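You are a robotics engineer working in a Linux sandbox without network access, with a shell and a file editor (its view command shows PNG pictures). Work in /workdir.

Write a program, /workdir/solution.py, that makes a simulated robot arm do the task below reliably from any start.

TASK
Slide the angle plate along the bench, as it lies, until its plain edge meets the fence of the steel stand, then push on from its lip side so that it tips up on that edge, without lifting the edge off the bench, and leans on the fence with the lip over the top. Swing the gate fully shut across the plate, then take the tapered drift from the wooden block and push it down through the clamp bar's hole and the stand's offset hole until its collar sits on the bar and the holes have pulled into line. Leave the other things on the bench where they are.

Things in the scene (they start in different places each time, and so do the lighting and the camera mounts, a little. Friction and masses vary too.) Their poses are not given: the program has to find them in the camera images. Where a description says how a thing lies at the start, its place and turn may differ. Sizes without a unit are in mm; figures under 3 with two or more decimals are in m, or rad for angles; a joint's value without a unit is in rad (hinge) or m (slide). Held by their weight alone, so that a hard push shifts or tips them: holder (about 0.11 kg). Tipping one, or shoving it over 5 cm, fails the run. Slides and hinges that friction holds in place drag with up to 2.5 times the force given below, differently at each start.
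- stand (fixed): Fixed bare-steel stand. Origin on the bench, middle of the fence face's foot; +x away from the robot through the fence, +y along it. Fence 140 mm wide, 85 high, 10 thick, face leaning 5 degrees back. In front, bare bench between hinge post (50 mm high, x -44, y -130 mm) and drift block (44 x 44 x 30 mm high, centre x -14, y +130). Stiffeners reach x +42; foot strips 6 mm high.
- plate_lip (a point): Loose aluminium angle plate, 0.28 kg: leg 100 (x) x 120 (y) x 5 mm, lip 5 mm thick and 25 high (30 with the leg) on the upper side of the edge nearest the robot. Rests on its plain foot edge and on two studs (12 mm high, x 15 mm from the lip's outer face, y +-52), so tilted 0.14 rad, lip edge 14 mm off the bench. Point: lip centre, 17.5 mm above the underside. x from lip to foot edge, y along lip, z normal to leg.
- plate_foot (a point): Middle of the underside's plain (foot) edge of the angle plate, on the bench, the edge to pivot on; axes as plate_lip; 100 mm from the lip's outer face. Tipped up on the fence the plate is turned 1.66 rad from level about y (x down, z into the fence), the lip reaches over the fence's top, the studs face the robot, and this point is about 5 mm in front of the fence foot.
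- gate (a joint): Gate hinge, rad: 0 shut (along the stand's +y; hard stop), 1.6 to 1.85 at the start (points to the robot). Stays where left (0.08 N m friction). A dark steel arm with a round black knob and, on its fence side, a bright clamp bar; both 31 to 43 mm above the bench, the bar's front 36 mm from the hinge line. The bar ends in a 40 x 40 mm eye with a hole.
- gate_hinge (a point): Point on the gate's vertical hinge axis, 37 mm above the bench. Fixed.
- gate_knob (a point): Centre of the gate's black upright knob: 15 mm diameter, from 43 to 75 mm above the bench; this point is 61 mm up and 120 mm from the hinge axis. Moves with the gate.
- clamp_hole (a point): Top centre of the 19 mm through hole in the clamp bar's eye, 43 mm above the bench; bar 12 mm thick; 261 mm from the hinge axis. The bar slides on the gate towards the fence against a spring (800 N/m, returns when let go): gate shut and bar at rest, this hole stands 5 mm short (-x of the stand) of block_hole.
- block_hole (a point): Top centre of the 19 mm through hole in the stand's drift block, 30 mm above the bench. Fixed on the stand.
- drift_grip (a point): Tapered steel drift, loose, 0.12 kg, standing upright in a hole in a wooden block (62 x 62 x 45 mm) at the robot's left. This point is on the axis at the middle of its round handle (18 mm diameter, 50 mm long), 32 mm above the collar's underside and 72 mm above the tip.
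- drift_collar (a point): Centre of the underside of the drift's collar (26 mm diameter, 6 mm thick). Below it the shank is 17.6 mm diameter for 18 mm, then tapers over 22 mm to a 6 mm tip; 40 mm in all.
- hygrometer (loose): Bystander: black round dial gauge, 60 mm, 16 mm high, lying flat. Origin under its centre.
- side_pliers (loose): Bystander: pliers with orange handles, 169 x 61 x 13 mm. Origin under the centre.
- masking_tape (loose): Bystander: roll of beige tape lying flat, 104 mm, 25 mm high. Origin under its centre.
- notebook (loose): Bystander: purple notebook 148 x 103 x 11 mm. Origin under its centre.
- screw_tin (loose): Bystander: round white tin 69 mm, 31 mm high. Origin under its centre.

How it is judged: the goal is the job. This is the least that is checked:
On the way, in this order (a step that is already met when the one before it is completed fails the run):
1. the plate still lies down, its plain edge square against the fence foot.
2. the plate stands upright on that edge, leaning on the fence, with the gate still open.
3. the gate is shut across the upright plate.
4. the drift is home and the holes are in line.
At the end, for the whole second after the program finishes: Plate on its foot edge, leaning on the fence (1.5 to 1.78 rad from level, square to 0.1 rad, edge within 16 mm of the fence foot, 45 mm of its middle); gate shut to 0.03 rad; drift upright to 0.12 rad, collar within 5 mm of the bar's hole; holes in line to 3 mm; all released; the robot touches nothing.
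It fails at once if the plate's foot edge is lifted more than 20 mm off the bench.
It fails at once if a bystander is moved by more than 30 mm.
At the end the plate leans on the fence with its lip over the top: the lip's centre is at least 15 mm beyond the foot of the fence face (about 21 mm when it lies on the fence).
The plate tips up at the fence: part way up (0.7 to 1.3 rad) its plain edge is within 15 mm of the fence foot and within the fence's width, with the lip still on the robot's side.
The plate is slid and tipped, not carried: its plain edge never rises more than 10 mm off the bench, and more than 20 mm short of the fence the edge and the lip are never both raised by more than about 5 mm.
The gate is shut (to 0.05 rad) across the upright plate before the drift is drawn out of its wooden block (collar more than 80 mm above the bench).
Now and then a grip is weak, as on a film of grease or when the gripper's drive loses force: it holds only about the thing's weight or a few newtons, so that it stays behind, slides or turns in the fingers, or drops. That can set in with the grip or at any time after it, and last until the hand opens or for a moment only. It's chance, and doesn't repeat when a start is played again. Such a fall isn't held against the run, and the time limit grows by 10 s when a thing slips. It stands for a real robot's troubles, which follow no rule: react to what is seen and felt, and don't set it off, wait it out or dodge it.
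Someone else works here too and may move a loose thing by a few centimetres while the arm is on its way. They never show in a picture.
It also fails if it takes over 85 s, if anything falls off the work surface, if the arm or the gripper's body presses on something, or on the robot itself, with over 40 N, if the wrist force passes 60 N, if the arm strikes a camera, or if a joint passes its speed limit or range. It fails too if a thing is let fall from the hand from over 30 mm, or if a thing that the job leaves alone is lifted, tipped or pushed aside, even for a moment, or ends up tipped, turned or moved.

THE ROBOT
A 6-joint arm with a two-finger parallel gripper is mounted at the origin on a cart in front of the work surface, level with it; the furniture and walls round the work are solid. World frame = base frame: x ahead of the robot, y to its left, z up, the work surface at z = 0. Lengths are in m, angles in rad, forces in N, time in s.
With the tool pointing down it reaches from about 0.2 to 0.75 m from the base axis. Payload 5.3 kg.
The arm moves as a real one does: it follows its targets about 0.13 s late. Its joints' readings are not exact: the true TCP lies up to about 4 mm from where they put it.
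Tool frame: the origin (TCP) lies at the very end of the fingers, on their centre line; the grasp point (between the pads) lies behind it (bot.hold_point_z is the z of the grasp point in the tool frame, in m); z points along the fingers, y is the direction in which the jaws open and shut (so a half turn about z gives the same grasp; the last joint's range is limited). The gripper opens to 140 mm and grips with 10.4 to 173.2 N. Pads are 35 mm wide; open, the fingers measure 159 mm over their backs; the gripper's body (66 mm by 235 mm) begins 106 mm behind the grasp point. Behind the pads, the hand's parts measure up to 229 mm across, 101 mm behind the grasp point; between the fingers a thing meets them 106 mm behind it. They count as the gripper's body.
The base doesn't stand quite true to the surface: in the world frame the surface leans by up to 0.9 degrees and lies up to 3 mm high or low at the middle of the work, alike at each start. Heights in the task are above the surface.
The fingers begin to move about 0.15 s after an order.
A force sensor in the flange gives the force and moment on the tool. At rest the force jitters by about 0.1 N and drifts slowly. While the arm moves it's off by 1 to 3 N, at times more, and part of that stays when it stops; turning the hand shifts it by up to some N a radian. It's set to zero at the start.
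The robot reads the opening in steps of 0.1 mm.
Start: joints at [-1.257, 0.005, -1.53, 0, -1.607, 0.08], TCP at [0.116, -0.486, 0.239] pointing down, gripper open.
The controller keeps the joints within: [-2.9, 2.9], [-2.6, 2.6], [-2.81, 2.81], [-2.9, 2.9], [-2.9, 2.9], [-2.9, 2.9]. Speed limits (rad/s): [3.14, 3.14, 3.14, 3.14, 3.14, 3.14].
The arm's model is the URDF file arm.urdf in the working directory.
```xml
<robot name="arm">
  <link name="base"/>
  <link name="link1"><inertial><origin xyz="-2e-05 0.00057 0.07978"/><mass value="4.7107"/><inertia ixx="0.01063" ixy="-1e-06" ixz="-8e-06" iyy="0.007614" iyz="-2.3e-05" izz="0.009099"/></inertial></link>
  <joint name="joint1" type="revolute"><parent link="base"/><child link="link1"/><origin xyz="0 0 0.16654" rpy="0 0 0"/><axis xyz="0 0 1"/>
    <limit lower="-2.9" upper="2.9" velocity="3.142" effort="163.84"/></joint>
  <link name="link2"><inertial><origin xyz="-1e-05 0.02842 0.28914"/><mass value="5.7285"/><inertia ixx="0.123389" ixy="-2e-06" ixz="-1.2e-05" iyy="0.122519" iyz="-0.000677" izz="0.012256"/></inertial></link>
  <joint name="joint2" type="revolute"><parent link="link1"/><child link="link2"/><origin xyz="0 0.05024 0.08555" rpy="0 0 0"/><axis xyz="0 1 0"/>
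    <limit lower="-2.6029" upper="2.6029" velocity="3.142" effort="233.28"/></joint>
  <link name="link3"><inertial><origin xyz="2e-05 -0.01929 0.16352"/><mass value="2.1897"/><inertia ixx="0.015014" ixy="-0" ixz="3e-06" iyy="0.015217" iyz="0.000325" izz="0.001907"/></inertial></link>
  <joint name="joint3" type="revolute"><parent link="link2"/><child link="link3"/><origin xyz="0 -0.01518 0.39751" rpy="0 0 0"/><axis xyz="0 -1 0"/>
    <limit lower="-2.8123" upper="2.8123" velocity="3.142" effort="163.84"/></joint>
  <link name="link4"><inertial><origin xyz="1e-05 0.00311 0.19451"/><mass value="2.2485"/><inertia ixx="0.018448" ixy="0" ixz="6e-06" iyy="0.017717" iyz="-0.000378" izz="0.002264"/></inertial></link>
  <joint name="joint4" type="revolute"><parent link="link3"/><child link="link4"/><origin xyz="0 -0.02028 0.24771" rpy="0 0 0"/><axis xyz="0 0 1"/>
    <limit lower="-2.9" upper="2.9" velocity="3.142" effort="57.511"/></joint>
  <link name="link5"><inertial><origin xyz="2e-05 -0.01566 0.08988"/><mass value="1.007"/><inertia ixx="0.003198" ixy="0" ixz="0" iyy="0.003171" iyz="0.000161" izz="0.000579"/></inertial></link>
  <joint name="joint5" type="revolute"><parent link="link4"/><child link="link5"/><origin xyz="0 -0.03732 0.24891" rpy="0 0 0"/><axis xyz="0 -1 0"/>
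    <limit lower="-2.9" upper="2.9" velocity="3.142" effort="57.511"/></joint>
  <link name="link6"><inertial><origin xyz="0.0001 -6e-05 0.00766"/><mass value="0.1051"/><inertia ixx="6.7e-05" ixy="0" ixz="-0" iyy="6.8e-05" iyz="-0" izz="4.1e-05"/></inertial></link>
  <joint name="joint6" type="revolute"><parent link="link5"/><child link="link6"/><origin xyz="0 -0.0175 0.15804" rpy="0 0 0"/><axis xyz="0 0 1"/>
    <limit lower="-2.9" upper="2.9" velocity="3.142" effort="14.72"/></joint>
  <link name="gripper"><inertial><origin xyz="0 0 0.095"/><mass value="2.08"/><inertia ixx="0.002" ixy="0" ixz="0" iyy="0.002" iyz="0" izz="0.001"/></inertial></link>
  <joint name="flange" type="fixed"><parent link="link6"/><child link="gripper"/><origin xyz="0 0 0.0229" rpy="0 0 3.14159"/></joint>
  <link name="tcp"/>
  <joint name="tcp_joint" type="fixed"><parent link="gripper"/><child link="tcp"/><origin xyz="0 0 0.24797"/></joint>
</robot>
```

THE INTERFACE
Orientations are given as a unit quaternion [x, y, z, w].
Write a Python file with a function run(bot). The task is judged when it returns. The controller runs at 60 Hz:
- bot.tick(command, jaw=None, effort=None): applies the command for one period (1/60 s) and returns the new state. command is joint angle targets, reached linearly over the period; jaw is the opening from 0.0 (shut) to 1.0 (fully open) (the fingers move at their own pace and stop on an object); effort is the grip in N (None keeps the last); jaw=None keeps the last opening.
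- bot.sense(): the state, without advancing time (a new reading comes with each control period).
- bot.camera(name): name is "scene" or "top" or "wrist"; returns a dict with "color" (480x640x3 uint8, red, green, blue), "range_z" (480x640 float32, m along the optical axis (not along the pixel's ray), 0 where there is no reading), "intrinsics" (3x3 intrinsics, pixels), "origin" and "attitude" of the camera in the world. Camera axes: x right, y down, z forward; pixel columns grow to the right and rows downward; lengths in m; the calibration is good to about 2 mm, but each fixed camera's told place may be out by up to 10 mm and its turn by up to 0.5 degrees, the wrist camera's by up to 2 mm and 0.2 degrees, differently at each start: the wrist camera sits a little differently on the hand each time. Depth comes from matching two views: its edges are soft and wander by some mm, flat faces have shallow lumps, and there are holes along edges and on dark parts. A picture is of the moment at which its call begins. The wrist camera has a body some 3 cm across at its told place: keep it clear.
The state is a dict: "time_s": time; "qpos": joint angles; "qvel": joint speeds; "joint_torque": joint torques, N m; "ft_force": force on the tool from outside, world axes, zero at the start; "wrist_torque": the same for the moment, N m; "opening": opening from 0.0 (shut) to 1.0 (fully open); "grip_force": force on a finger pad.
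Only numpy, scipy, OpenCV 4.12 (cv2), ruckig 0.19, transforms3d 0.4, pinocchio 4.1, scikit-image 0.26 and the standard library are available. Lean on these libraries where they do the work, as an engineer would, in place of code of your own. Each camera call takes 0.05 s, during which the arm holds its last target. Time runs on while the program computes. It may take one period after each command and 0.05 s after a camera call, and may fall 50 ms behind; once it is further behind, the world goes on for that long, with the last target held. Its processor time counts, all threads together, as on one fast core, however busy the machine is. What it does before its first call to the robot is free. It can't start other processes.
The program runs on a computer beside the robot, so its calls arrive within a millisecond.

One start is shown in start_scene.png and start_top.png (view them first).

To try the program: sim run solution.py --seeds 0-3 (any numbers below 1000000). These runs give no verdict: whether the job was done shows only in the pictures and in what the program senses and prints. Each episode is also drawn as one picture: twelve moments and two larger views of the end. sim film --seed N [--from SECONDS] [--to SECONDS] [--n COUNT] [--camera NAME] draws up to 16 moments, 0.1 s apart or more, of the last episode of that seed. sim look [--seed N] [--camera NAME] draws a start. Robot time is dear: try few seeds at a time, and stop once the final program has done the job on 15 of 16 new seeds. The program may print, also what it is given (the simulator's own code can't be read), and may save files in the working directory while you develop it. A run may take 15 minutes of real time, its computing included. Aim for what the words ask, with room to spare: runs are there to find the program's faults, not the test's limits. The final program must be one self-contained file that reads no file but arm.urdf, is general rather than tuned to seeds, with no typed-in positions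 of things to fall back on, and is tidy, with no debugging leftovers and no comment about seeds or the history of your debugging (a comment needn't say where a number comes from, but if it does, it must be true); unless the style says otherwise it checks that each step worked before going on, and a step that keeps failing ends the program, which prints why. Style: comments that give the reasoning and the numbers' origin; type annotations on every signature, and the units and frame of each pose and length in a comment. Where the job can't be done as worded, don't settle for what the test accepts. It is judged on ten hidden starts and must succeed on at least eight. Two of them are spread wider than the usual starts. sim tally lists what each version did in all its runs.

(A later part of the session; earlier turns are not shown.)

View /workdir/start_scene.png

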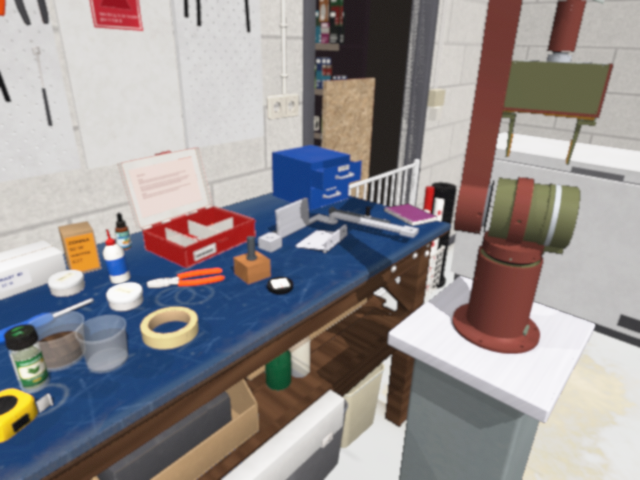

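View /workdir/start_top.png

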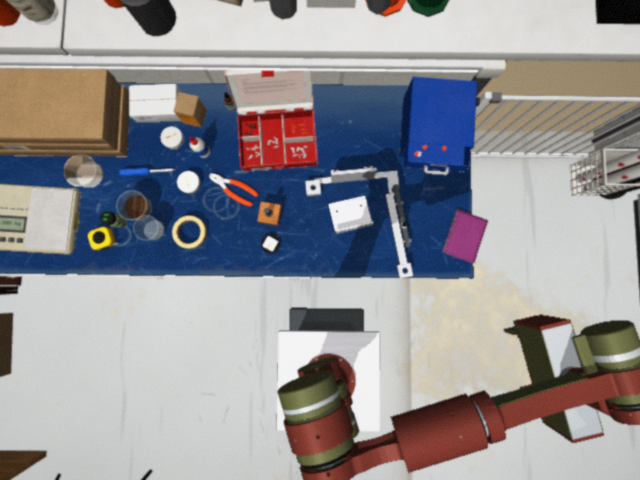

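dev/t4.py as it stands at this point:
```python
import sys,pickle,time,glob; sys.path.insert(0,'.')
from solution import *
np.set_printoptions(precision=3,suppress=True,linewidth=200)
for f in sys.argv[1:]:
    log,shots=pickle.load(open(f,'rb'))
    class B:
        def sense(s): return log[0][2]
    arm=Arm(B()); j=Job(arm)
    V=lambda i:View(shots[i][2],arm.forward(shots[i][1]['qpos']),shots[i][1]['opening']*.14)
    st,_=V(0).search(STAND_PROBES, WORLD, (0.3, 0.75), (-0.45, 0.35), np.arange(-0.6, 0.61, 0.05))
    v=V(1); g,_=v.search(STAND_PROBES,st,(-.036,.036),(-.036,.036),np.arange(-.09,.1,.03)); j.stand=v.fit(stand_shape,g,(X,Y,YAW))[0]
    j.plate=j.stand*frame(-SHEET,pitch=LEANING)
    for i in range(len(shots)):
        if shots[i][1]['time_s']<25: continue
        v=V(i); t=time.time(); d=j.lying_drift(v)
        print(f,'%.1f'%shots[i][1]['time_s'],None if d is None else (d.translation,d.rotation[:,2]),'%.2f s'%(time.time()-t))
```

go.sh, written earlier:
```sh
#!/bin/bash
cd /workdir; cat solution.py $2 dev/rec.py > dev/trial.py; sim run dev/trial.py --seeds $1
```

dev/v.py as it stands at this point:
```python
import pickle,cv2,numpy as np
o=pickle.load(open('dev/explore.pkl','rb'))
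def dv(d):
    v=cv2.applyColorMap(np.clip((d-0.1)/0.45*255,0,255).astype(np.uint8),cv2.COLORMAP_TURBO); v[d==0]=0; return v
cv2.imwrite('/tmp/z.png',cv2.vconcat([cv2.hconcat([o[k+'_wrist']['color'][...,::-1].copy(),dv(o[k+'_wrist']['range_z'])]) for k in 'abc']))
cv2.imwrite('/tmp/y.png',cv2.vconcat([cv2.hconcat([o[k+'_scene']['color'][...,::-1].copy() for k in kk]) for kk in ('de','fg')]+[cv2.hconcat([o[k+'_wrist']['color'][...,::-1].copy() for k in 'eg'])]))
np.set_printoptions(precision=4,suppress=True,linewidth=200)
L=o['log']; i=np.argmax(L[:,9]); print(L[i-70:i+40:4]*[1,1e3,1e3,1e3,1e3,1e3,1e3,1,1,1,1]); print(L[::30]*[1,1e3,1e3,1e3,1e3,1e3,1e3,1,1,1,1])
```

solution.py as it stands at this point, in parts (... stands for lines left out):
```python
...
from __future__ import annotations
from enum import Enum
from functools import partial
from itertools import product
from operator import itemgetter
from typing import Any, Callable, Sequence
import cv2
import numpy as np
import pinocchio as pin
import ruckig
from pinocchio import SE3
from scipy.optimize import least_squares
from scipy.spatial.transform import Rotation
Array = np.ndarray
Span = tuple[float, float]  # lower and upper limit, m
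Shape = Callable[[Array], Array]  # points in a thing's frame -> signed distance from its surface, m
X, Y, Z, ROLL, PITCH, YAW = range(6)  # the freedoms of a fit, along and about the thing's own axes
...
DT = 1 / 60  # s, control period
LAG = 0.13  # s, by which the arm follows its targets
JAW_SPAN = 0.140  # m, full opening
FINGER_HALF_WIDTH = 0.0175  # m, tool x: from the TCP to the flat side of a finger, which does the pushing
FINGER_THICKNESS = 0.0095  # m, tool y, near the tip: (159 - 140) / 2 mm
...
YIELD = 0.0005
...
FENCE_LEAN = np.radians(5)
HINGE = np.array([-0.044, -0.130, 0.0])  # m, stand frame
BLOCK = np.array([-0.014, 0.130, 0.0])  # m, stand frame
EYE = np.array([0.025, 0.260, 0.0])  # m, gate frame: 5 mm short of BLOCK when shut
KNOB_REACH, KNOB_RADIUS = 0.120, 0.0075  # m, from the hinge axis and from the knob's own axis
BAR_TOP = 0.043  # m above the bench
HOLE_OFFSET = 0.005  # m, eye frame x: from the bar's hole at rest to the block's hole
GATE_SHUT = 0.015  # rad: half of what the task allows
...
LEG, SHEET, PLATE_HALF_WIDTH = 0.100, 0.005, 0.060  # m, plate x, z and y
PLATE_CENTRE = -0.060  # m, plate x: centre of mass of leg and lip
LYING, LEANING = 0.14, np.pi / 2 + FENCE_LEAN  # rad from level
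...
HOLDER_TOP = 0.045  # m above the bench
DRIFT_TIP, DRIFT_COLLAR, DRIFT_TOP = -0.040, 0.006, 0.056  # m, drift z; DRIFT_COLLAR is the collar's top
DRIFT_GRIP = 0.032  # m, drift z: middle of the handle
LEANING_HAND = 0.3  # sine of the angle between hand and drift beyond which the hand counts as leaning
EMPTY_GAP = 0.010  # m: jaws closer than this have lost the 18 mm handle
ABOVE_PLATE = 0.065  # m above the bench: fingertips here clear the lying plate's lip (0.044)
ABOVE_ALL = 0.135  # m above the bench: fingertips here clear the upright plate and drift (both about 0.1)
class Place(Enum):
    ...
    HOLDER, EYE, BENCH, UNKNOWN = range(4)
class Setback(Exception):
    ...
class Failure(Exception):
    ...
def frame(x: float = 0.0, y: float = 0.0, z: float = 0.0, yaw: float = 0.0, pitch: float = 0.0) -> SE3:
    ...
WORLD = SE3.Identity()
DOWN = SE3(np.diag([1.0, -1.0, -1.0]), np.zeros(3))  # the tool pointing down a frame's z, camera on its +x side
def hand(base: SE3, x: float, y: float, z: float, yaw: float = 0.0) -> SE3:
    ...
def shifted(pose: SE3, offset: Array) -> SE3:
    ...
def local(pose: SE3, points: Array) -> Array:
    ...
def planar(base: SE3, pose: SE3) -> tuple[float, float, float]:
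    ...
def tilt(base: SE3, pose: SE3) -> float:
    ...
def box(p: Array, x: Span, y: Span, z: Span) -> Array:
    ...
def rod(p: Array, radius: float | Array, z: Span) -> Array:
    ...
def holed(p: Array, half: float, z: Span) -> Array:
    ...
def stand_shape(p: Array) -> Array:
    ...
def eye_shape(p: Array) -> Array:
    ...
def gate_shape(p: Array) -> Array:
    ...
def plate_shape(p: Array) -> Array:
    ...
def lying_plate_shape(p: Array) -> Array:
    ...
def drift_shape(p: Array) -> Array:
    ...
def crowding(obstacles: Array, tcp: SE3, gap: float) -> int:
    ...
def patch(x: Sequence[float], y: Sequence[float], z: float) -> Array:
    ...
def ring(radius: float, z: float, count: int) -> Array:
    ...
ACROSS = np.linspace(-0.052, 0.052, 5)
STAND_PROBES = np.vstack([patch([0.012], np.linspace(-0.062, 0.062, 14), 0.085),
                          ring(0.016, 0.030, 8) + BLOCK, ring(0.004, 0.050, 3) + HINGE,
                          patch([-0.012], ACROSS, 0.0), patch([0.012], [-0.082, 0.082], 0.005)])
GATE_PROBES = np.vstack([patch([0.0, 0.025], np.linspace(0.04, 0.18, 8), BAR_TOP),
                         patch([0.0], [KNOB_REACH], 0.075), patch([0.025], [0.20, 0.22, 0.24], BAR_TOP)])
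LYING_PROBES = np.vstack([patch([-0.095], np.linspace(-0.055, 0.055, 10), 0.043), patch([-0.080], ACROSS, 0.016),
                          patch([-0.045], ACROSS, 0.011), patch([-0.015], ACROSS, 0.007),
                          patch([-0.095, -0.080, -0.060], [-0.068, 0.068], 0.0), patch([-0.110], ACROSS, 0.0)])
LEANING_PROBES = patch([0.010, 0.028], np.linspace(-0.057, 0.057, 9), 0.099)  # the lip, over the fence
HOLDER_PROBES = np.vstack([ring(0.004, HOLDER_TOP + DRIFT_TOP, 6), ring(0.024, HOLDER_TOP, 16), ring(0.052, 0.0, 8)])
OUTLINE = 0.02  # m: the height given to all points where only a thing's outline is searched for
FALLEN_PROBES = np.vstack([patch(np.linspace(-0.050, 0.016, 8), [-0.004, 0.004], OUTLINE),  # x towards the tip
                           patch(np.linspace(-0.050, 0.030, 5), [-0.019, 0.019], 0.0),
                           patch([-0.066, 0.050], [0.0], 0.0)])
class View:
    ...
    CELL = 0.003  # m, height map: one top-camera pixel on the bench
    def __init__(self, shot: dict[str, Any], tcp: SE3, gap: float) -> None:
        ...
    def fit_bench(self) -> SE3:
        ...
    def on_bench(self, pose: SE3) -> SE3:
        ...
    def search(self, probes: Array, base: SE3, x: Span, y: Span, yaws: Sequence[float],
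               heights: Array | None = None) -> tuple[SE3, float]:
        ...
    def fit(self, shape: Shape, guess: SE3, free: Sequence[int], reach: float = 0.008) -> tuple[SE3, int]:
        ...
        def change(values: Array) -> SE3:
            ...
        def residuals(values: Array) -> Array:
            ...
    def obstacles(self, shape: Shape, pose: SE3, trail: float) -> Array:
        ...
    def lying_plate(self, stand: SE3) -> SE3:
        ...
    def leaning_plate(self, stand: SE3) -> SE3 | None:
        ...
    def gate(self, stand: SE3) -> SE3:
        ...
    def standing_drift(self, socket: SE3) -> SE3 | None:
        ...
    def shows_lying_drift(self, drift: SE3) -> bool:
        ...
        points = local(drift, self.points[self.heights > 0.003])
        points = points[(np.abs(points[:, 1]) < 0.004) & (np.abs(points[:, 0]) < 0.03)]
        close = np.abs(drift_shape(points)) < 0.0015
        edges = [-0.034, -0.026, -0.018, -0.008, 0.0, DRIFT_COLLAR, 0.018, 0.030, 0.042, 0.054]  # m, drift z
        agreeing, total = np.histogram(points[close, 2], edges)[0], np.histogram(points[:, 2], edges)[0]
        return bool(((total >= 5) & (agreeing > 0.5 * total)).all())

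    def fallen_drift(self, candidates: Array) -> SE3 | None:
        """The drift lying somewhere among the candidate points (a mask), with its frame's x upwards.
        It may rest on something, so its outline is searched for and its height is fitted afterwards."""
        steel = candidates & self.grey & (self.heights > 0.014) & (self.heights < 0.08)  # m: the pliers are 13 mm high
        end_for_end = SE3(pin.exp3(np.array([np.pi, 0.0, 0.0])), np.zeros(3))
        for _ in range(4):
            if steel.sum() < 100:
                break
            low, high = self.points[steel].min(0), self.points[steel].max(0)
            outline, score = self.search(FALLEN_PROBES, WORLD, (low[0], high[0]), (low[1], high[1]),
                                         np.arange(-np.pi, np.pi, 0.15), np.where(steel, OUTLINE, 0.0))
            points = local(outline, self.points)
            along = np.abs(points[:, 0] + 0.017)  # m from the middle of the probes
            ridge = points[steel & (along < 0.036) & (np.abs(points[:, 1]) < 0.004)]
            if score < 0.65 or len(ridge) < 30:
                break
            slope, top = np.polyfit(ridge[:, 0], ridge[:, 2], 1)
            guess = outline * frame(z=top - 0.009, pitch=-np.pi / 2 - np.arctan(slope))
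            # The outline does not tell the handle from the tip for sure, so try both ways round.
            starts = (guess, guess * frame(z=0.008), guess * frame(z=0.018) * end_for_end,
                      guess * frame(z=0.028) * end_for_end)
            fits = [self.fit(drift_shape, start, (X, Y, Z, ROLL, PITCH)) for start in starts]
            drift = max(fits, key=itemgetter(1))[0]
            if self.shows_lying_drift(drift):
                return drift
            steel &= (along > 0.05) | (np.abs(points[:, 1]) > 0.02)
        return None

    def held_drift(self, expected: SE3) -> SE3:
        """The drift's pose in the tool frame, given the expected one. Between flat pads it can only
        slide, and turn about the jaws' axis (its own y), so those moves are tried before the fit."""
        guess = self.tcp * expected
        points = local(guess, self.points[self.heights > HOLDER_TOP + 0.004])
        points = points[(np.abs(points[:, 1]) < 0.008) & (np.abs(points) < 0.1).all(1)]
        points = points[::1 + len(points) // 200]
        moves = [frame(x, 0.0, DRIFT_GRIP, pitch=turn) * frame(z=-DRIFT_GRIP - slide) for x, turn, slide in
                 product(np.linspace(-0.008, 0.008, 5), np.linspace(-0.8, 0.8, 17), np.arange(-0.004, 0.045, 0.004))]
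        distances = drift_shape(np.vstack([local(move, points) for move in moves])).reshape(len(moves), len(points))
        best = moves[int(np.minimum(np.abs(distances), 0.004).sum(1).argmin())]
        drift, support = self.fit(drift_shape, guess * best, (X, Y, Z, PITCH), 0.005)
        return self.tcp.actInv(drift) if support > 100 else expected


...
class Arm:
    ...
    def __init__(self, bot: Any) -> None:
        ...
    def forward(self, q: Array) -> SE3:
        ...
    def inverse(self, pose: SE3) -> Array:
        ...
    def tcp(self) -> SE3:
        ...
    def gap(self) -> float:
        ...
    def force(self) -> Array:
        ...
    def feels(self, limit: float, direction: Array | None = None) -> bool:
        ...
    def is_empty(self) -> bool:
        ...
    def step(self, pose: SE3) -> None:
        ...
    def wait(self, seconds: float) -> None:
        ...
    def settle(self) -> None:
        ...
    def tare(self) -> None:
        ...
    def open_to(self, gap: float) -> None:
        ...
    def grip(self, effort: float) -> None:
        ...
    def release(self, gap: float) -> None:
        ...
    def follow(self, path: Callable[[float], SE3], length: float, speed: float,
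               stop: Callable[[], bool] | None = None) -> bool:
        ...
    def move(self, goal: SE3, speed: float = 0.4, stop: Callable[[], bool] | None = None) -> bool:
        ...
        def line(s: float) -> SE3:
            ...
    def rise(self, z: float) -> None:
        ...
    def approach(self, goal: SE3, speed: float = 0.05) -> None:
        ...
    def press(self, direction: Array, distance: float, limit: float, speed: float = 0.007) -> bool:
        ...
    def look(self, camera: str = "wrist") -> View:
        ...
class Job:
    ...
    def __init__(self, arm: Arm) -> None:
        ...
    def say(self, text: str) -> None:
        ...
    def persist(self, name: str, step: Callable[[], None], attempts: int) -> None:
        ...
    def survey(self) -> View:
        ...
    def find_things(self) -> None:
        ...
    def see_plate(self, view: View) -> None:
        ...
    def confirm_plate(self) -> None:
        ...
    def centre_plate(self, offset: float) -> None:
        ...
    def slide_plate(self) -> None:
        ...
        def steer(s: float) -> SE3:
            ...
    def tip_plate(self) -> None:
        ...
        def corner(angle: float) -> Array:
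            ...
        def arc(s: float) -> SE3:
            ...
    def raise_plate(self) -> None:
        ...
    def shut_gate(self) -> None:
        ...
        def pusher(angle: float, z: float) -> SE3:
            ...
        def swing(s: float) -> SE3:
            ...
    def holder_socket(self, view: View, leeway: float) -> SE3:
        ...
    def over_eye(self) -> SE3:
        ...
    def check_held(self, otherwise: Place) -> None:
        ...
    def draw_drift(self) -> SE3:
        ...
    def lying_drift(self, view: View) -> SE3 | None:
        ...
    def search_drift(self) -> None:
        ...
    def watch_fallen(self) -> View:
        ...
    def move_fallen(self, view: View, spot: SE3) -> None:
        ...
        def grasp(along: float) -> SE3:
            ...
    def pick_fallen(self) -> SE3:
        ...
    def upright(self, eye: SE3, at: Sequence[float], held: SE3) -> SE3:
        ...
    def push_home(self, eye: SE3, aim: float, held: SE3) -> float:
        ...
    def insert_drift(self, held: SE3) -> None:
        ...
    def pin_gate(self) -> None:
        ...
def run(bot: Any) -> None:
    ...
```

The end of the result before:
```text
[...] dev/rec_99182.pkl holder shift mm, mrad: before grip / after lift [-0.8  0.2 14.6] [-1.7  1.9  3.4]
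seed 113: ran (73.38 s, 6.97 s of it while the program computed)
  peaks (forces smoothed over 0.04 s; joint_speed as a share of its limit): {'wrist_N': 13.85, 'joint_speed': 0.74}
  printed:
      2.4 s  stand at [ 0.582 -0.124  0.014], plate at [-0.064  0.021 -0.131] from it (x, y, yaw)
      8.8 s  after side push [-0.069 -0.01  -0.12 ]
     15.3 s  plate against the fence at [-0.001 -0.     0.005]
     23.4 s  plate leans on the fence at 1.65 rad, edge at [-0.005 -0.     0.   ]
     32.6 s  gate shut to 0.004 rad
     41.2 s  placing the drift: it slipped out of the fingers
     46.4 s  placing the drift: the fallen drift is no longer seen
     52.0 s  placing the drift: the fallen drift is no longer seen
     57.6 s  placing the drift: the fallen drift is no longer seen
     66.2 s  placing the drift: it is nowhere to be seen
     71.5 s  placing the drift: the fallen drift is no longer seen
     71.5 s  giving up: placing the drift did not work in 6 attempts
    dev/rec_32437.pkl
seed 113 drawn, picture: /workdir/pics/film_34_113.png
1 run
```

```bash
cd /workdir; python3 - <<'EOF'
import pickle,cv2,numpy as np
log,shots=pickle.load(open('dev/rec_32437.pkl','rb'))
ims=[]
for n,s,c in [x for x in shots if x[1]['time_s']>40][:6]:
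    im=c['color'][...,::-1].copy(); cv2.putText(im,'%.1f'%s['time_s'],(10,470),0,1.2,(0,255,255),2); ims.append(im)
cv2.imwrite('/tmp/z.png',cv2.vconcat([cv2.hconcat(ims[i:i+3]) for i in (0,3)]))
EOF
OPENBLAS_NUM_THREADS=1 python3 dev/t4.py dev/rec_32437.pkl | tail -22
```

View /tmp/z.png

```text
dev/rec_32437.pkl 32.6 None 0.79 s
dev/rec_32437.pkl 34.4 None 0.78 s
dev/rec_32437.pkl 36.8 None 0.74 s
dev/rec_32437.pkl 38.5 None 0.69 s
dev/rec_32437.pkl 41.2 None 0.86 s
dev/rec_32437.pkl 42.5 None 0.60 s
dev/rec_32437.pkl 44.6 (array([0.46 , 0.15 , 0.034]), array([ 0.367, -0.921, -0.126])) 0.60 s
dev/rec_32437.pkl 46.4 None 0.77 s
dev/rec_32437.pkl 48.5 None 0.63 s
dev/rec_32437.pkl 50.5 (array([0.459, 0.15 , 0.035]), array([ 0.369, -0.921, -0.126])) 0.21 s
dev/rec_32437.pkl 52.0 None 0.67 s
dev/rec_32437.pkl 54.1 None 0.45 s
dev/rec_32437.pkl 56.0 (array([0.46 , 0.149, 0.034]), array([ 0.368, -0.922, -0.124])) 0.37 s
dev/rec_32437.pkl 57.6 None 0.79 s
dev/rec_32437.pkl 59.7 None 0.46 s
dev/rec_32437.pkl 61.6 None 0.67 s
dev/rec_32437.pkl 63.5 None 0.59 s
dev/rec_32437.pkl 66.2 None 0.41 s
dev/rec_32437.pkl 67.7 None 0.49 s
dev/rec_32437.pkl 69.7 (array([0.46 , 0.15 , 0.034]), array([ 0.363, -0.923, -0.124])) 0.54 s
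dev/rec_32437.pkl 71.5 None 0.65 s
```

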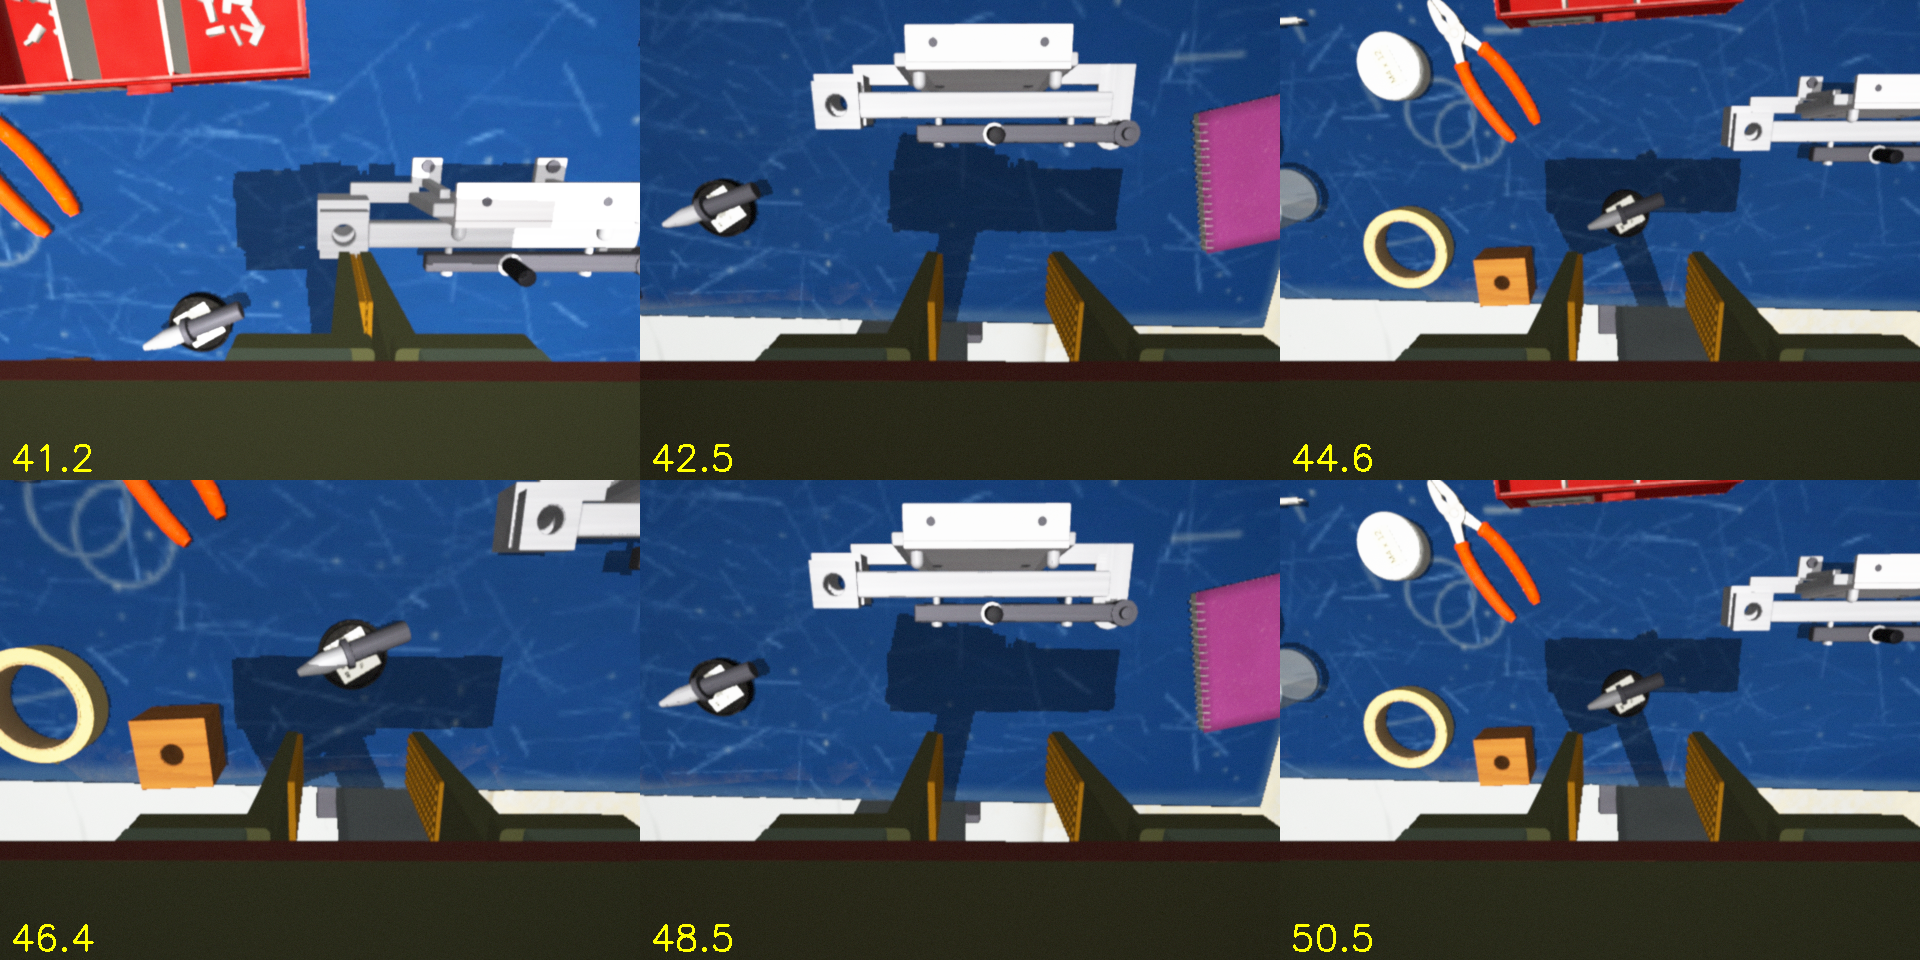

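```bash
cd /workdir; python3 - <<'EOF'
s=open('solution.py').read()
a=s.index("    def fallen_drift(self"); b=s.index("    def held_drift(self")
s=s[:a]+'''    def fallen_drift(self, candidates: Array) -> SE3 | None:
        """The drift lying somewhere among the candidate points (a mask), with its frame's x upwards.
        It may rest on a bystander, so it is looked for above the height of each: pliers, gauge, tin."""
        for floor in (0.014, 0.021, 0.035):  # m
            drift = self.drift_among(candidates & self.grey & (self.heights > floor) & (self.heights < 0.08))
            if drift is not None:
                return drift
        return None

    def drift_among(self, steel: Array) -> SE3 | None:
        """Try the three best matches of the lying drift's outline in some points (a mask)."""
        end_for_end = SE3(pin.exp3(np.array([np.pi, 0.0, 0.0])), np.zeros(3))
        for _ in range(3):
            if steel.sum() < 100:
                break
            low, high = self.points[steel].min(0), self.points[steel].max(0)
            outline, score = self.search(FALLEN_PROBES, WORLD, (low[0], high[0]), (low[1], high[1]),
                                         np.arange(-np.pi, np.pi, 0.15), np.where(steel, OUTLINE, 0.0))
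            points = local(outline, self.points)
            along = np.abs(points[:, 0] + 0.017)  # m from the middle of the probes
            ridge = points[steel & (along < 0.036) & (np.abs(points[:, 1]) < 0.004)]
            if score < 0.65 or len(ridge) < 30:
                break
            slope, top = np.polyfit(ridge[:, 0], ridge[:, 2], 1)
            guess = outline * frame(z=top - 0.009, pitch=-np.pi / 2 - np.arctan(slope))
            # The outline does not tell the handle from the tip for sure, so try both ways round.
            starts = (guess, guess * frame(z=0.008), guess * frame(z=0.018) * end_for_end,
                      guess * frame(z=0.028) * end_for_end)
            fits = [self.fit(drift_shape, start, (X, Y, Z, ROLL, PITCH)) for start in starts]
            drift = max(fits, key=itemgetter(1))[0]
            if self.shows_lying_drift(drift):
                return drift
            steel = steel & ((along > 0.05) | (np.abs(points[:, 1]) > 0.02))
        return None

'''+s[b:]
open('solution.py','w').write(s)
EOF
OPENBLAS_NUM_THREADS=1 python3 dev/t4.py dev/rec_{32437,96839,21069,95475,99182,7788,18369}.pkl | sed 's/array//g;s/dev.rec_//'
```

```text
32437.pkl 32.6 None 0.65 s
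32437.pkl 34.4 None 1.26 s
32437.pkl 36.8 None 1.15 s
32437.pkl 38.5 None 1.11 s
32437.pkl 41.2 (([0.459, 0.151, 0.033]), ([ 0.36 , -0.925, -0.12 ])) 0.81 s
32437.pkl 42.5 (([0.46 , 0.15 , 0.032]), ([ 0.358, -0.925, -0.124])) 0.72 s
32437.pkl 44.6 (([0.46 , 0.15 , 0.034]), ([ 0.367, -0.921, -0.126])) 0.58 s
32437.pkl 46.4 (([0.459, 0.15 , 0.035]), ([ 0.367, -0.922, -0.123])) 0.71 s
32437.pkl 48.5 (([0.46 , 0.149, 0.032]), ([ 0.361, -0.924, -0.125])) 0.75 s
32437.pkl 50.5 (([0.459, 0.15 , 0.035]), ([ 0.369, -0.921, -0.126])) 0.22 s
32437.pkl 52.0 (([0.459, 0.15 , 0.035]), ([ 0.363, -0.924, -0.122])) 0.83 s
32437.pkl 54.1 (([0.46 , 0.15 , 0.032]), ([ 0.36 , -0.925, -0.122])) 0.62 s
32437.pkl 56.0 (([0.46 , 0.149, 0.034]), ([ 0.368, -0.922, -0.124])) 0.40 s
32437.pkl 57.6 (([0.459, 0.15 , 0.035]), ([ 0.363, -0.924, -0.119])) 0.81 s
32437.pkl 59.7 (([0.46 , 0.149, 0.033]), ([ 0.361, -0.924, -0.124])) 0.62 s
32437.pkl 61.6 (([0.46 , 0.15 , 0.034]), ([ 0.369, -0.921, -0.126])) 0.71 s
32437.pkl 63.5 (([0.459, 0.149, 0.036]), ([ 0.365, -0.923, -0.126])) 0.60 s
32437.pkl 66.2 (([0.461, 0.149, 0.032]), ([ 0.355, -0.928, -0.117])) 0.58 s
32437.pkl 67.7 (([0.46 , 0.15 , 0.032]), ([ 0.359, -0.925, -0.126])) 0.65 s
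32437.pkl 69.7 (([0.46 , 0.15 , 0.034]), ([ 0.363, -0.923, -0.124])) 0.55 s
32437.pkl 71.5 (([0.459, 0.15 , 0.035]), ([ 0.365, -0.923, -0.125])) 0.79 s
96839.pkl 27.0 None 1.39 s
96839.pkl 28.9 None 1.91 s
96839.pkl 30.9 None 1.75 s
96839.pkl 32.5 None 1.66 s
96839.pkl 35.1 (([ 0.68 , -0.01 ,  0.019]), ([ 0.979, -0.191, -0.075])) 0.45 s
96839.pkl 38.2 (([ 0.694, -0.008,  0.018]), ([ 0.987, -0.146, -0.068])) 0.25 s
96839.pkl 39.5 None 0.91 s
96839.pkl 41.0 (([ 0.694, -0.008,  0.018]), ([ 0.987, -0.145, -0.072])) 0.22 s
96839.pkl 42.1 (([ 0.694, -0.008,  0.018]), ([ 0.986, -0.15 , -0.069])) 0.23 s
96839.pkl 55.0 (([ 0.499, -0.106,  0.016]), ([-0.446, -0.891, -0.087])) 0.22 s
96839.pkl 63.5 None 0.69 s
96839.pkl 71.0 None 1.87 s
21069.pkl 28.0 None 1.24 s
21069.pkl 30.4 None 1.79 s
21069.pkl 32.5 None 1.19 s
21069.pkl 34.2 None 1.40 s
21069.pkl 37.1 None 1.69 s
21069.pkl 38.4 None 0.57 s
21069.pkl 41.1 (([0.573, 0.324, 0.018]), ([-0.202, -0.975, -0.089])) 0.21 s
21069.pkl 42.6 (([0.572, 0.324, 0.018]), ([-0.201, -0.976, -0.086])) 0.24 s
21069.pkl 55.4 (([ 0.468, -0.138,  0.013]), ([-0.613, -0.786, -0.085])) 0.22 s
21069.pkl 63.8 None 0.18 s
21069.pkl 71.8 None 1.81 s
95475.pkl 28.6 None 1.56 s
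95475.pkl 30.4 None 0.53 s
95475.pkl 32.5 None 1.02 s
95475.pkl 34.2 None 0.53 s
95475.pkl 36.8 None 1.86 s
95475.pkl 38.1 (([0.501, 0.074, 0.016]), ([ 0.698, -0.712, -0.073])) 0.22 s
95475.pkl 39.6 (([0.5  , 0.074, 0.017]), ([ 0.697, -0.713, -0.073])) 0.23 s
95475.pkl 52.1 (([ 0.479, -0.107,  0.015]), ([-0.61 , -0.788, -0.085])) 0.21 s
95475.pkl 60.6 None 0.15 s
95475.pkl 68.8 None 1.48 s
99182.pkl 28.0 None 1.51 s
99182.pkl 29.8 None 1.74 s
99182.pkl 31.8 None 1.88 s
99182.pkl 33.4 None 1.78 s
99182.pkl 35.6 (([0.617, 0.168, 0.019]), ([ 0.236, -0.969, -0.078])) 0.44 s
99182.pkl 36.9 (([0.619, 0.167, 0.019]), ([ 0.227, -0.97 , -0.086])) 0.28 s
99182.pkl 38.8 (([0.617, 0.169, 0.02 ]), ([ 0.232, -0.969, -0.081])) 0.25 s
99182.pkl 51.5 (([ 0.465, -0.047,  0.017]), ([-0.569, -0.818, -0.089])) 0.22 s
99182.pkl 60.1 None 0.64 s
99182.pkl 68.1 None 1.98 s
7788.pkl 28.2 None 1.20 s
7788.pkl 30.5 None 1.29 s
7788.pkl 32.4 None 1.27 s
7788.pkl 34.5 None 1.27 s
7788.pkl 36.8 None 1.78 s
7788.pkl 43.0 None 1.99 s
18369.pkl 34.3 None 1.72 s
18369.pkl 36.1 None 1.34 s
18369.pkl 38.2 None 1.49 s
18369.pkl 39.8 None 1.23 s
18369.pkl 42.0 None 1.29 s
18369.pkl 44.0 None 1.53 s
18369.pkl 45.7 None 1.17 s
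18369.pkl 48.2 None 2.10 s
18369.pkl 54.3 None 1.68 s
```

```bash
cd /workdir; dev/go.sh 113 dev/f_both.py
```

```text
seed 113: ran (77.22 s, 3.1 s of it while the program computed)
  peaks (forces smoothed over 0.04 s; joint_speed as a share of its limit): {'wrist_N': 19.32, 'joint_speed': 0.74}
  printed:
      2.7 s  stand at [ 0.582 -0.124  0.014], plate at [-0.065  0.021 -0.131] from it (x, y, yaw)
      9.3 s  after side push [-0.069 -0.011 -0.118]
     15.9 s  plate against the fence at [-0.001 -0.     0.004]
     23.9 s  plate leans on the fence at 1.66 rad, edge at [-0.005  0.001  0.   ]
     33.4 s  gate shut to 0.004 rad
     42.2 s  placing the drift: it slipped out of the fingers
     75.8 s  drift home: collar 0.0 mm above the bar, leaning 0.02 rad
     75.8 s  done
    dev/rec_32437.pkl
seed 113 drawn, picture: /workdir/pics/film_35_113.png
1 run
```

```bash
cd /workdir; python3 - <<'EOF'
import pickle,cv2,numpy as np
log,shots=pickle.load(open('dev/rec_32437.pkl','rb'))
ims=[]
for n,s,c in shots[-6:]:
    im=c['color'][...,::-1].copy(); cv2.putText(im,'%.1f'%s['time_s'],(10,470),0,1.2,(0,255,255),2); ims.append(cv2.resize(im,(480,360)))
cv2.imwrite('/tmp/z.png',cv2.vconcat([cv2.hconcat(ims[i:i+3]) for i in (0,3)]))
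EOF
sim run solution.py --seeds 5200-5207 | grep -v "drawn\|printed"
```

View /tmp/z.png

```text
seed 5200: ran (43.38 s, 1.12 s of it while the program computed)
  peaks (forces smoothed over 0.04 s; joint_speed as a share of its limit): {'wrist_N': 18.48, 'joint_speed': 0.73}
      2.6 s  stand at [ 0.613 -0.107  0.03 ], plate at [-0.051 -0.003 -0.129] from it (x, y, yaw)
      9.6 s  plate against the fence at [-0.     0.     0.001]
     18.1 s  plate leans on the fence at 1.65 rad, edge at [-0.005 -0.    -0.   ]
     27.8 s  gate shut to 0.004 rad
     36.0 s  the drift has shifted in the fingers
     42.0 s  drift home: collar 0.2 mm above the bar, leaning 0.04 rad
     42.0 s  done
seed 5201: ran (42.99 s, 1.12 s of it while the program computed)
  peaks (forces smoothed over 0.04 s; joint_speed as a share of its limit): {'wrist_N': 18.67, 'joint_speed': 0.75}
      2.6 s  stand at [ 0.589 -0.078 -0.089], plate at [-0.059  0.023  0.105] from it (x, y, yaw)
      9.4 s  plate against the fence at [-0.001  0.001  0.004]
     17.7 s  plate leans on the fence at 1.65 rad, edge at [-0.005  0.001 -0.   ]
     27.4 s  gate shut to 0.003 rad
     41.6 s  drift home: collar 0.1 mm above the bar, leaning 0.04 rad
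     41.6 s  done
seed 5202: ran (43.44 s, 0.88 s of it while the program computed)
  peaks (forces smoothed over 0.04 s; joint_speed as a share of its limit): {'wrist_N': 18.04, 'joint_speed': 0.72}
      2.6 s  stand at [ 0.61  -0.129  0.069], plate at [-0.075  0.03   0.181] from it (x, y, yaw)
      9.9 s  plate against the fence at [-0.     0.001  0.   ]
     18.1 s  plate leans on the fence at 1.66 rad, edge at [-0.005  0.    -0.   ]
     27.7 s  gate shut to 0.005 rad
     42.1 s  drift home: collar 0.1 mm above the bar, leaning 0.02 rad
     42.1 s  done
seed 5203: ran (49.85 s, 1.1 s of it while the program computed)
  peaks (forces smoothed over 0.04 s; joint_speed as a share of its limit): {'wrist_N': 18.4, 'joint_speed': 0.75}
      2.5 s  stand at [ 0.583 -0.173 -0.113], plate at [-0.053  0.031  0.077] from it (x, y, yaw)
      8.8 s  plate against the fence at [-0.001  0.011  0.003]
     16.9 s  plate leans on the fence at 1.65 rad, edge at [-0.005  0.009 -0.   ]
     26.6 s  gate shut to 0.002 rad
     34.4 s  placing the drift: weak grip (3 mm of slip, 16 N on the pads)
     48.5 s  drift home: collar 0.2 mm above the bar, leaning 0.02 rad
     48.5 s  done
seed 5204: ran (42.59 s, 0.88 s of it while the program computed)
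  peaks (forces smoothed over 0.04 s; joint_speed as a share of its limit): {'wrist_N': 18.19, 'joint_speed': 0.74}
      2.5 s  stand at [ 0.62  -0.133 -0.1  ], plate at [-0.064  0.005 -0.142] from it (x, y, yaw)
      9.4 s  plate against the fence at [-0.001 -0.001  0.005]
     17.5 s  plate leans on the fence at 1.65 rad, edge at [-0.005 -0.    -0.   ]
     27.1 s  gate shut to 0.003 rad
     41.2 s  drift home: collar 0.0 mm above the bar, leaning 0.03 rad
     41.2 s  done
seed 5205: ran (43.13 s, 0.77 s of it while the program computed)
  peaks (forces smoothed over 0.04 s; joint_speed as a share of its limit): {'wrist_N': 18.1, 'joint_speed': 0.74}
      2.5 s  stand at [ 0.621 -0.136 -0.043], plate at [-0.056  0.028  0.134] from it (x, y, yaw)
      9.4 s  plate against the fence at [-0.     0.005  0.003]
     17.7 s  plate leans on the fence at 1.66 rad, edge at [-0.005  0.004 -0.   ]
     27.3 s  gate shut to -0.000 rad
     41.8 s  drift home: collar 0.0 mm above the bar, leaning 0.03 rad
     41.8 s  done
seed 5206: ran (43.31 s, 0.92 s of it while the program computed)
  peaks (forces smoothed over 0.04 s; joint_speed as a share of its limit): {'wrist_N': 18.51, 'joint_speed': 0.73}
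      2.4 s  stand at [ 0.596 -0.187 -0.019], plate at [-0.061  0.029  0.023] from it (x, y, yaw)
      9.4 s  plate against the fence at [-0.     0.006  0.001]
     17.7 s  plate leans on the fence at 1.65 rad, edge at [-0.005  0.005 -0.   ]
     27.2 s  gate shut to 0.006 rad
     42.0 s  drift home: collar 0.2 mm above the bar, leaning 0.02 rad
     42.0 s  done
seed 5207: ran (56.53 s, 0.82 s of it while the program computed)
  peaks (forces smoothed over 0.04 s; joint_speed as a share of its limit): {'wrist_N': 18.14, 'joint_speed': 0.74}
      2.4 s  stand at [ 0.598 -0.108  0.05 ], plate at [-0.073  0.032  0.17 ] from it (x, y, yaw)
      9.5 s  plate against the fence at [-0.001  0.001  0.001]
     17.8 s  plate leans on the fence at 1.65 rad, edge at [-0.004  0.002 -0.   ]
     27.7 s  gate shut to 0.005 rad
     35.1 s  placing the drift: weak grip (4 mm of slip, 60 N on the pads)
     41.6 s  placing the drift: weak grip (27 mm of slip, 9 N on the pads)
     55.2 s  drift home: collar 0.2 mm above the bar, leaning 0.03 rad
     55.2 s  done
8 run
```

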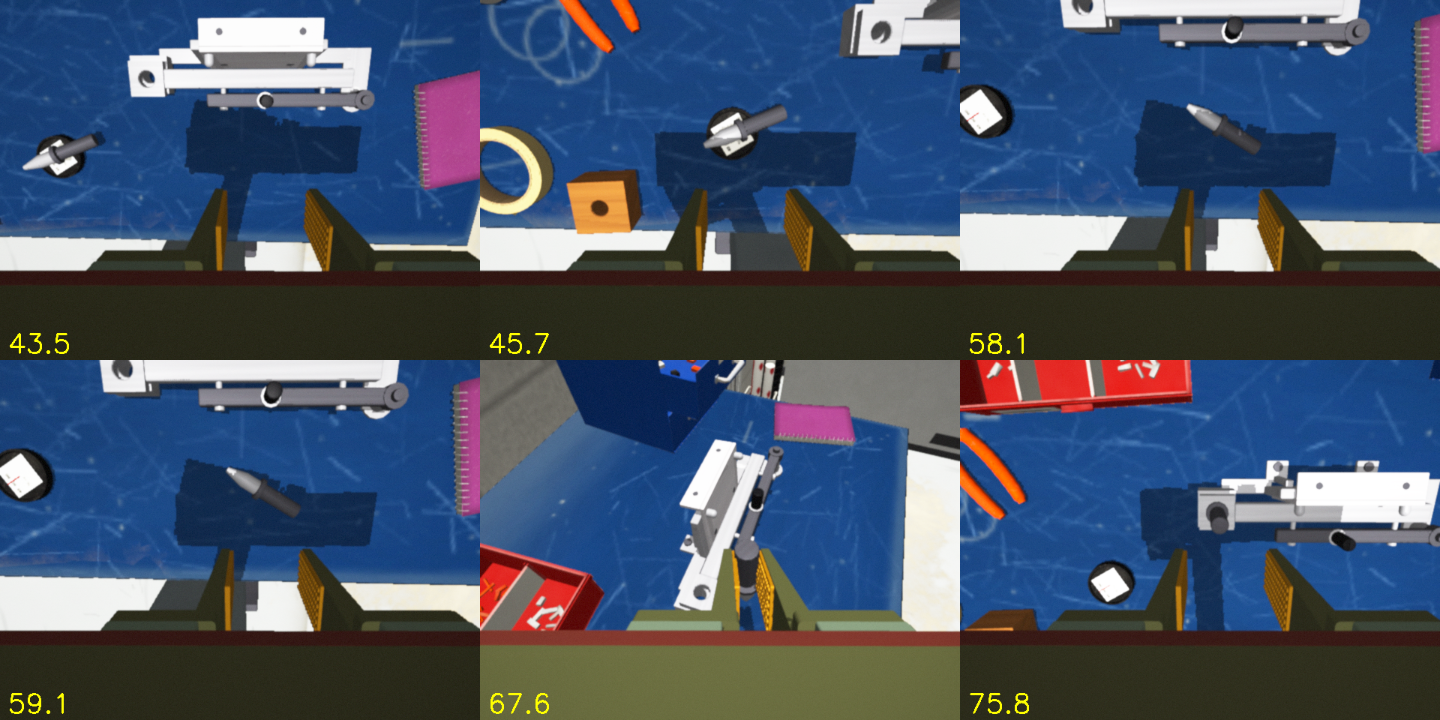

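```bash
cd /workdir; sim run solution.py --seeds 5208-5215 | grep -v "drawn\|printed"; sim tally | tail -4; python3 - <<'EOF'
import cv2,glob
W=[]
for s in range(5200,5216):
    im=cv2.imread(glob.glob(f'/workdir/pics/film_*_{s}.png')[0])
    w=im[775:985,200:600].copy(); cv2.putText(w,str(s),(5,22),0,.7,(0,255,255),2); W.append(w)
cv2.imwrite('/tmp/z.png',cv2.vconcat([cv2.hconcat(W[i:i+4]) for i in range(0,16,4)]))
EOF
```

View /tmp/z.png

```text
seed 5208: ran (43.8 s, 1.1 s of it while the program computed)
  peaks (forces smoothed over 0.04 s; joint_speed as a share of its limit): {'wrist_N': 18.18, 'joint_speed': 0.73}
      2.6 s  stand at [ 0.627 -0.111  0.046], plate at [-0.074  0.007  0.093] from it (x, y, yaw)
      9.8 s  plate against the fence at [-0.    -0.001  0.002]
     18.1 s  plate leans on the fence at 1.65 rad, edge at [-0.005  0.001 -0.   ]
     28.0 s  gate shut to 0.003 rad
     42.5 s  drift home: collar -0.0 mm above the bar, leaning 0.02 rad
     42.5 s  done
seed 5209: ran (43.87 s, 1.18 s of it while the program computed)
  peaks (forces smoothed over 0.04 s; joint_speed as a share of its limit): {'wrist_N': 18.53, 'joint_speed': 0.71}
      2.7 s  stand at [ 0.652 -0.123  0.104], plate at [-0.071  0.015 -0.079] from it (x, y, yaw)
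     10.0 s  plate against the fence at [-0.    -0.001  0.001]
     18.1 s  plate leans on the fence at 1.65 rad, edge at [-0.005  0.    -0.   ]
     27.7 s  gate shut to 0.004 rad
     42.5 s  drift home: collar 0.1 mm above the bar, leaning 0.02 rad
     42.5 s  done
seed 5210: ran (43.58 s, 1.03 s of it while the program computed)
  peaks (forces smoothed over 0.04 s; joint_speed as a share of its limit): {'wrist_N': 18.9, 'joint_speed': 0.74}
      2.4 s  stand at [ 0.55  -0.175 -0.037], plate at [-0.061  0.02   0.143] from it (x, y, yaw)
      9.4 s  plate against the fence at [-0.     0.     0.004]
     17.6 s  plate leans on the fence at 1.65 rad, edge at [-0.005  0.001 -0.   ]
     27.0 s  gate shut to 0.001 rad
     42.2 s  drift home: collar 0.1 mm above the bar, leaning 0.02 rad
     42.2 s  done
seed 5211: ran (42.69 s, 1.02 s of it while the program computed)
  peaks (forces smoothed over 0.04 s; joint_speed as a share of its limit): {'wrist_N': 18.48, 'joint_speed': 0.73}
      2.6 s  stand at [ 0.596 -0.115  0.011], plate at [-0.069  0.01  -0.009] from it (x, y, yaw)
      9.4 s  plate against the fence at [-0.001 -0.001  0.002]
     17.5 s  plate leans on the fence at 1.65 rad, edge at [-0.005  0.002  0.   ]
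     27.0 s  gate shut to 0.004 rad
     41.3 s  drift home: collar 0.2 mm above the bar, leaning 0.03 rad
     41.3 s  done
seed 5212: ran (43.73 s, 1.4 s of it while the program computed)
  peaks (forces smoothed over 0.04 s; joint_speed as a share of its limit): {'wrist_N': 18.02, 'joint_speed': 0.73}
      2.3 s  stand at [ 0.59  -0.17   0.024], plate at [-0.059  0.009  0.201] from it (x, y, yaw)
      9.2 s  plate against the fence at [-0.001 -0.001 -0.001]
     17.4 s  plate leans on the fence at 1.65 rad, edge at [-0.005 -0.001  0.   ]
     26.8 s  gate shut to 0.006 rad
     42.2 s  drift home: collar 0.1 mm above the bar, leaning 0.03 rad
     42.2 s  done
seed 5213: ran (42.68 s, 1.02 s of it while the program computed)
  peaks (forces smoothed over 0.04 s; joint_speed as a share of its limit): {'wrist_N': 18.83, 'joint_speed': 0.76}
      2.5 s  stand at [ 0.605 -0.063 -0.121], plate at [-0.076  0.003 -0.128] from it (x, y, yaw)
      9.8 s  plate against the fence at [-0.001  0.001  0.004]
     18.0 s  plate leans on the fence at 1.65 rad, edge at [-0.005 -0.    -0.   ]
     27.7 s  gate shut to 0.004 rad
     41.3 s  drift home: collar -0.1 mm above the bar, leaning 0.03 rad
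     41.3 s  done
seed 5214: ran (43.06 s, 1.09 s of it while the program computed)
  peaks (forces smoothed over 0.04 s; joint_speed as a share of its limit): {'wrist_N': 18.05, 'joint_speed': 0.75}
      2.5 s  stand at [ 0.623 -0.106 -0.051], plate at [-0.061 -0.003  0.068] from it (x, y, yaw)
      9.6 s  plate against the fence at [-0.001 -0.001 -0.001]
     17.8 s  plate leans on the fence at 1.65 rad, edge at [-0.005 -0.001 -0.   ]
     27.6 s  gate shut to 0.007 rad
     41.7 s  drift home: collar 0.2 mm above the bar, leaning 0.02 rad
     41.7 s  done
seed 5215: ran (41.94 s, 1.14 s of it while the program computed)
  peaks (forces smoothed over 0.04 s; joint_speed as a share of its limit): {'wrist_N': 18.48, 'joint_speed': 0.75}
      2.8 s  stand at [ 0.591 -0.099  0.027], plate at [-0.061 -0.007 -0.006] from it (x, y, yaw)
      9.0 s  plate against the fence at [-0.    -0.     0.003]
     17.2 s  plate leans on the fence at 1.65 rad, edge at [-0.005 -0.001 -0.   ]
     26.8 s  gate shut to 0.004 rad
     40.6 s  drift home: collar 0.3 mm above the bar, leaning 0.03 rad
     40.6 s  done
8 run
version 11, solution.py: 16 runs, on seeds 100-115; peak wrist force 21 N, highest fall 0 mm, largest shift of a thing to be left alone 6 mm
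version 12, dev/trial.py: 1 runs, on seeds 113; peak wrist force 14 N, highest fall 59 mm, largest shift of a thing to be left alone 5 mm
version 13, dev/trial.py: 1 runs, on seeds 113; peak wrist force 19 N, highest fall 60 mm, largest shift of a thing to be left alone 4 mm
version 14, solution.py as it stands: 16 runs, on seeds 5200-5215; peak wrist force 19 N, highest fall 0 mm, largest shift of a thing to be left alone 7 mm
```

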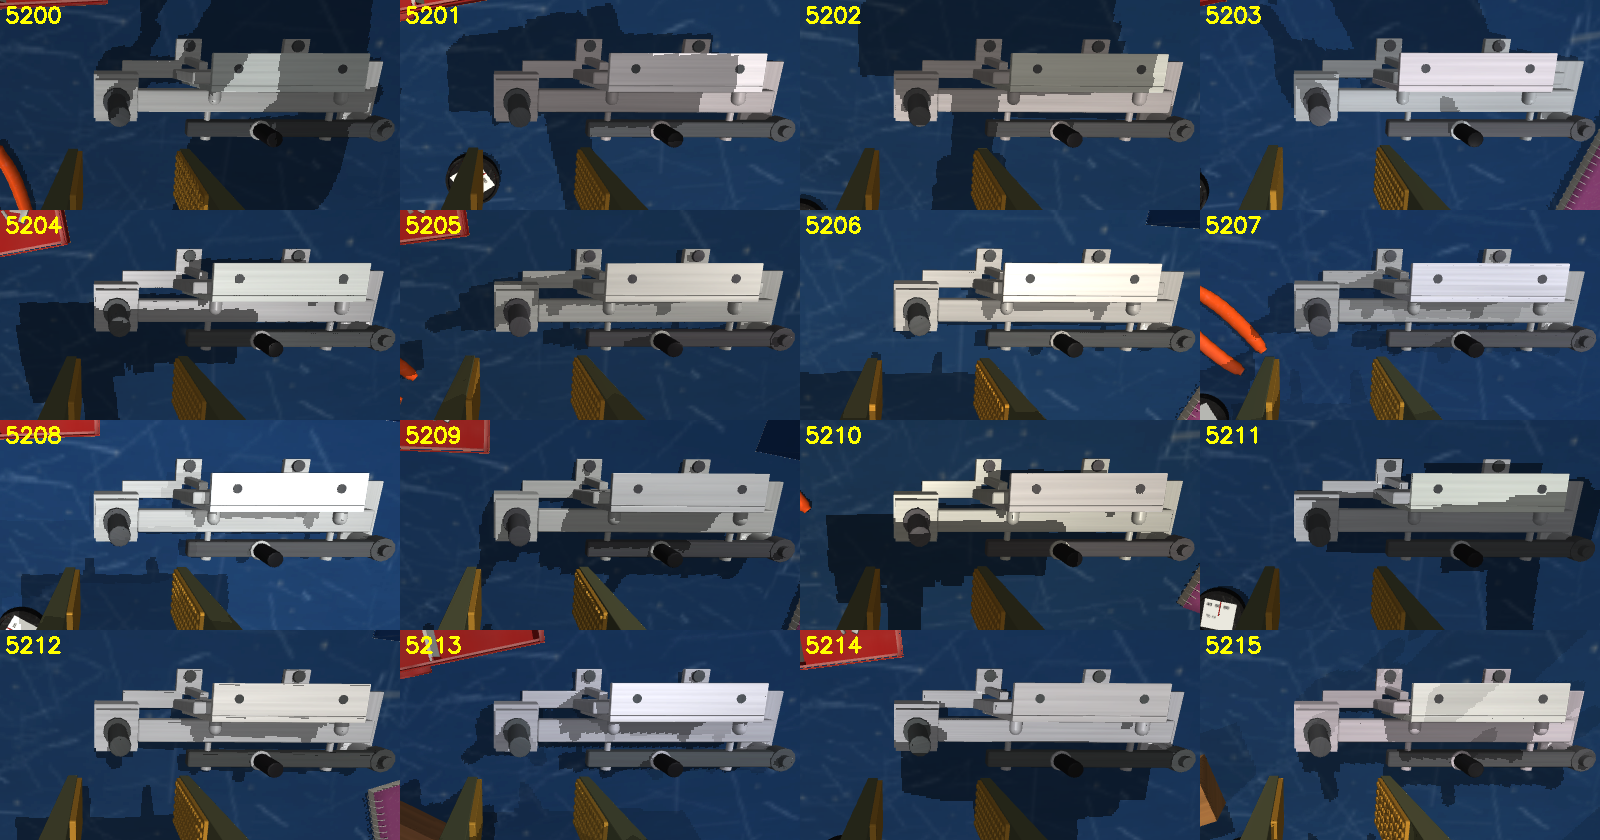

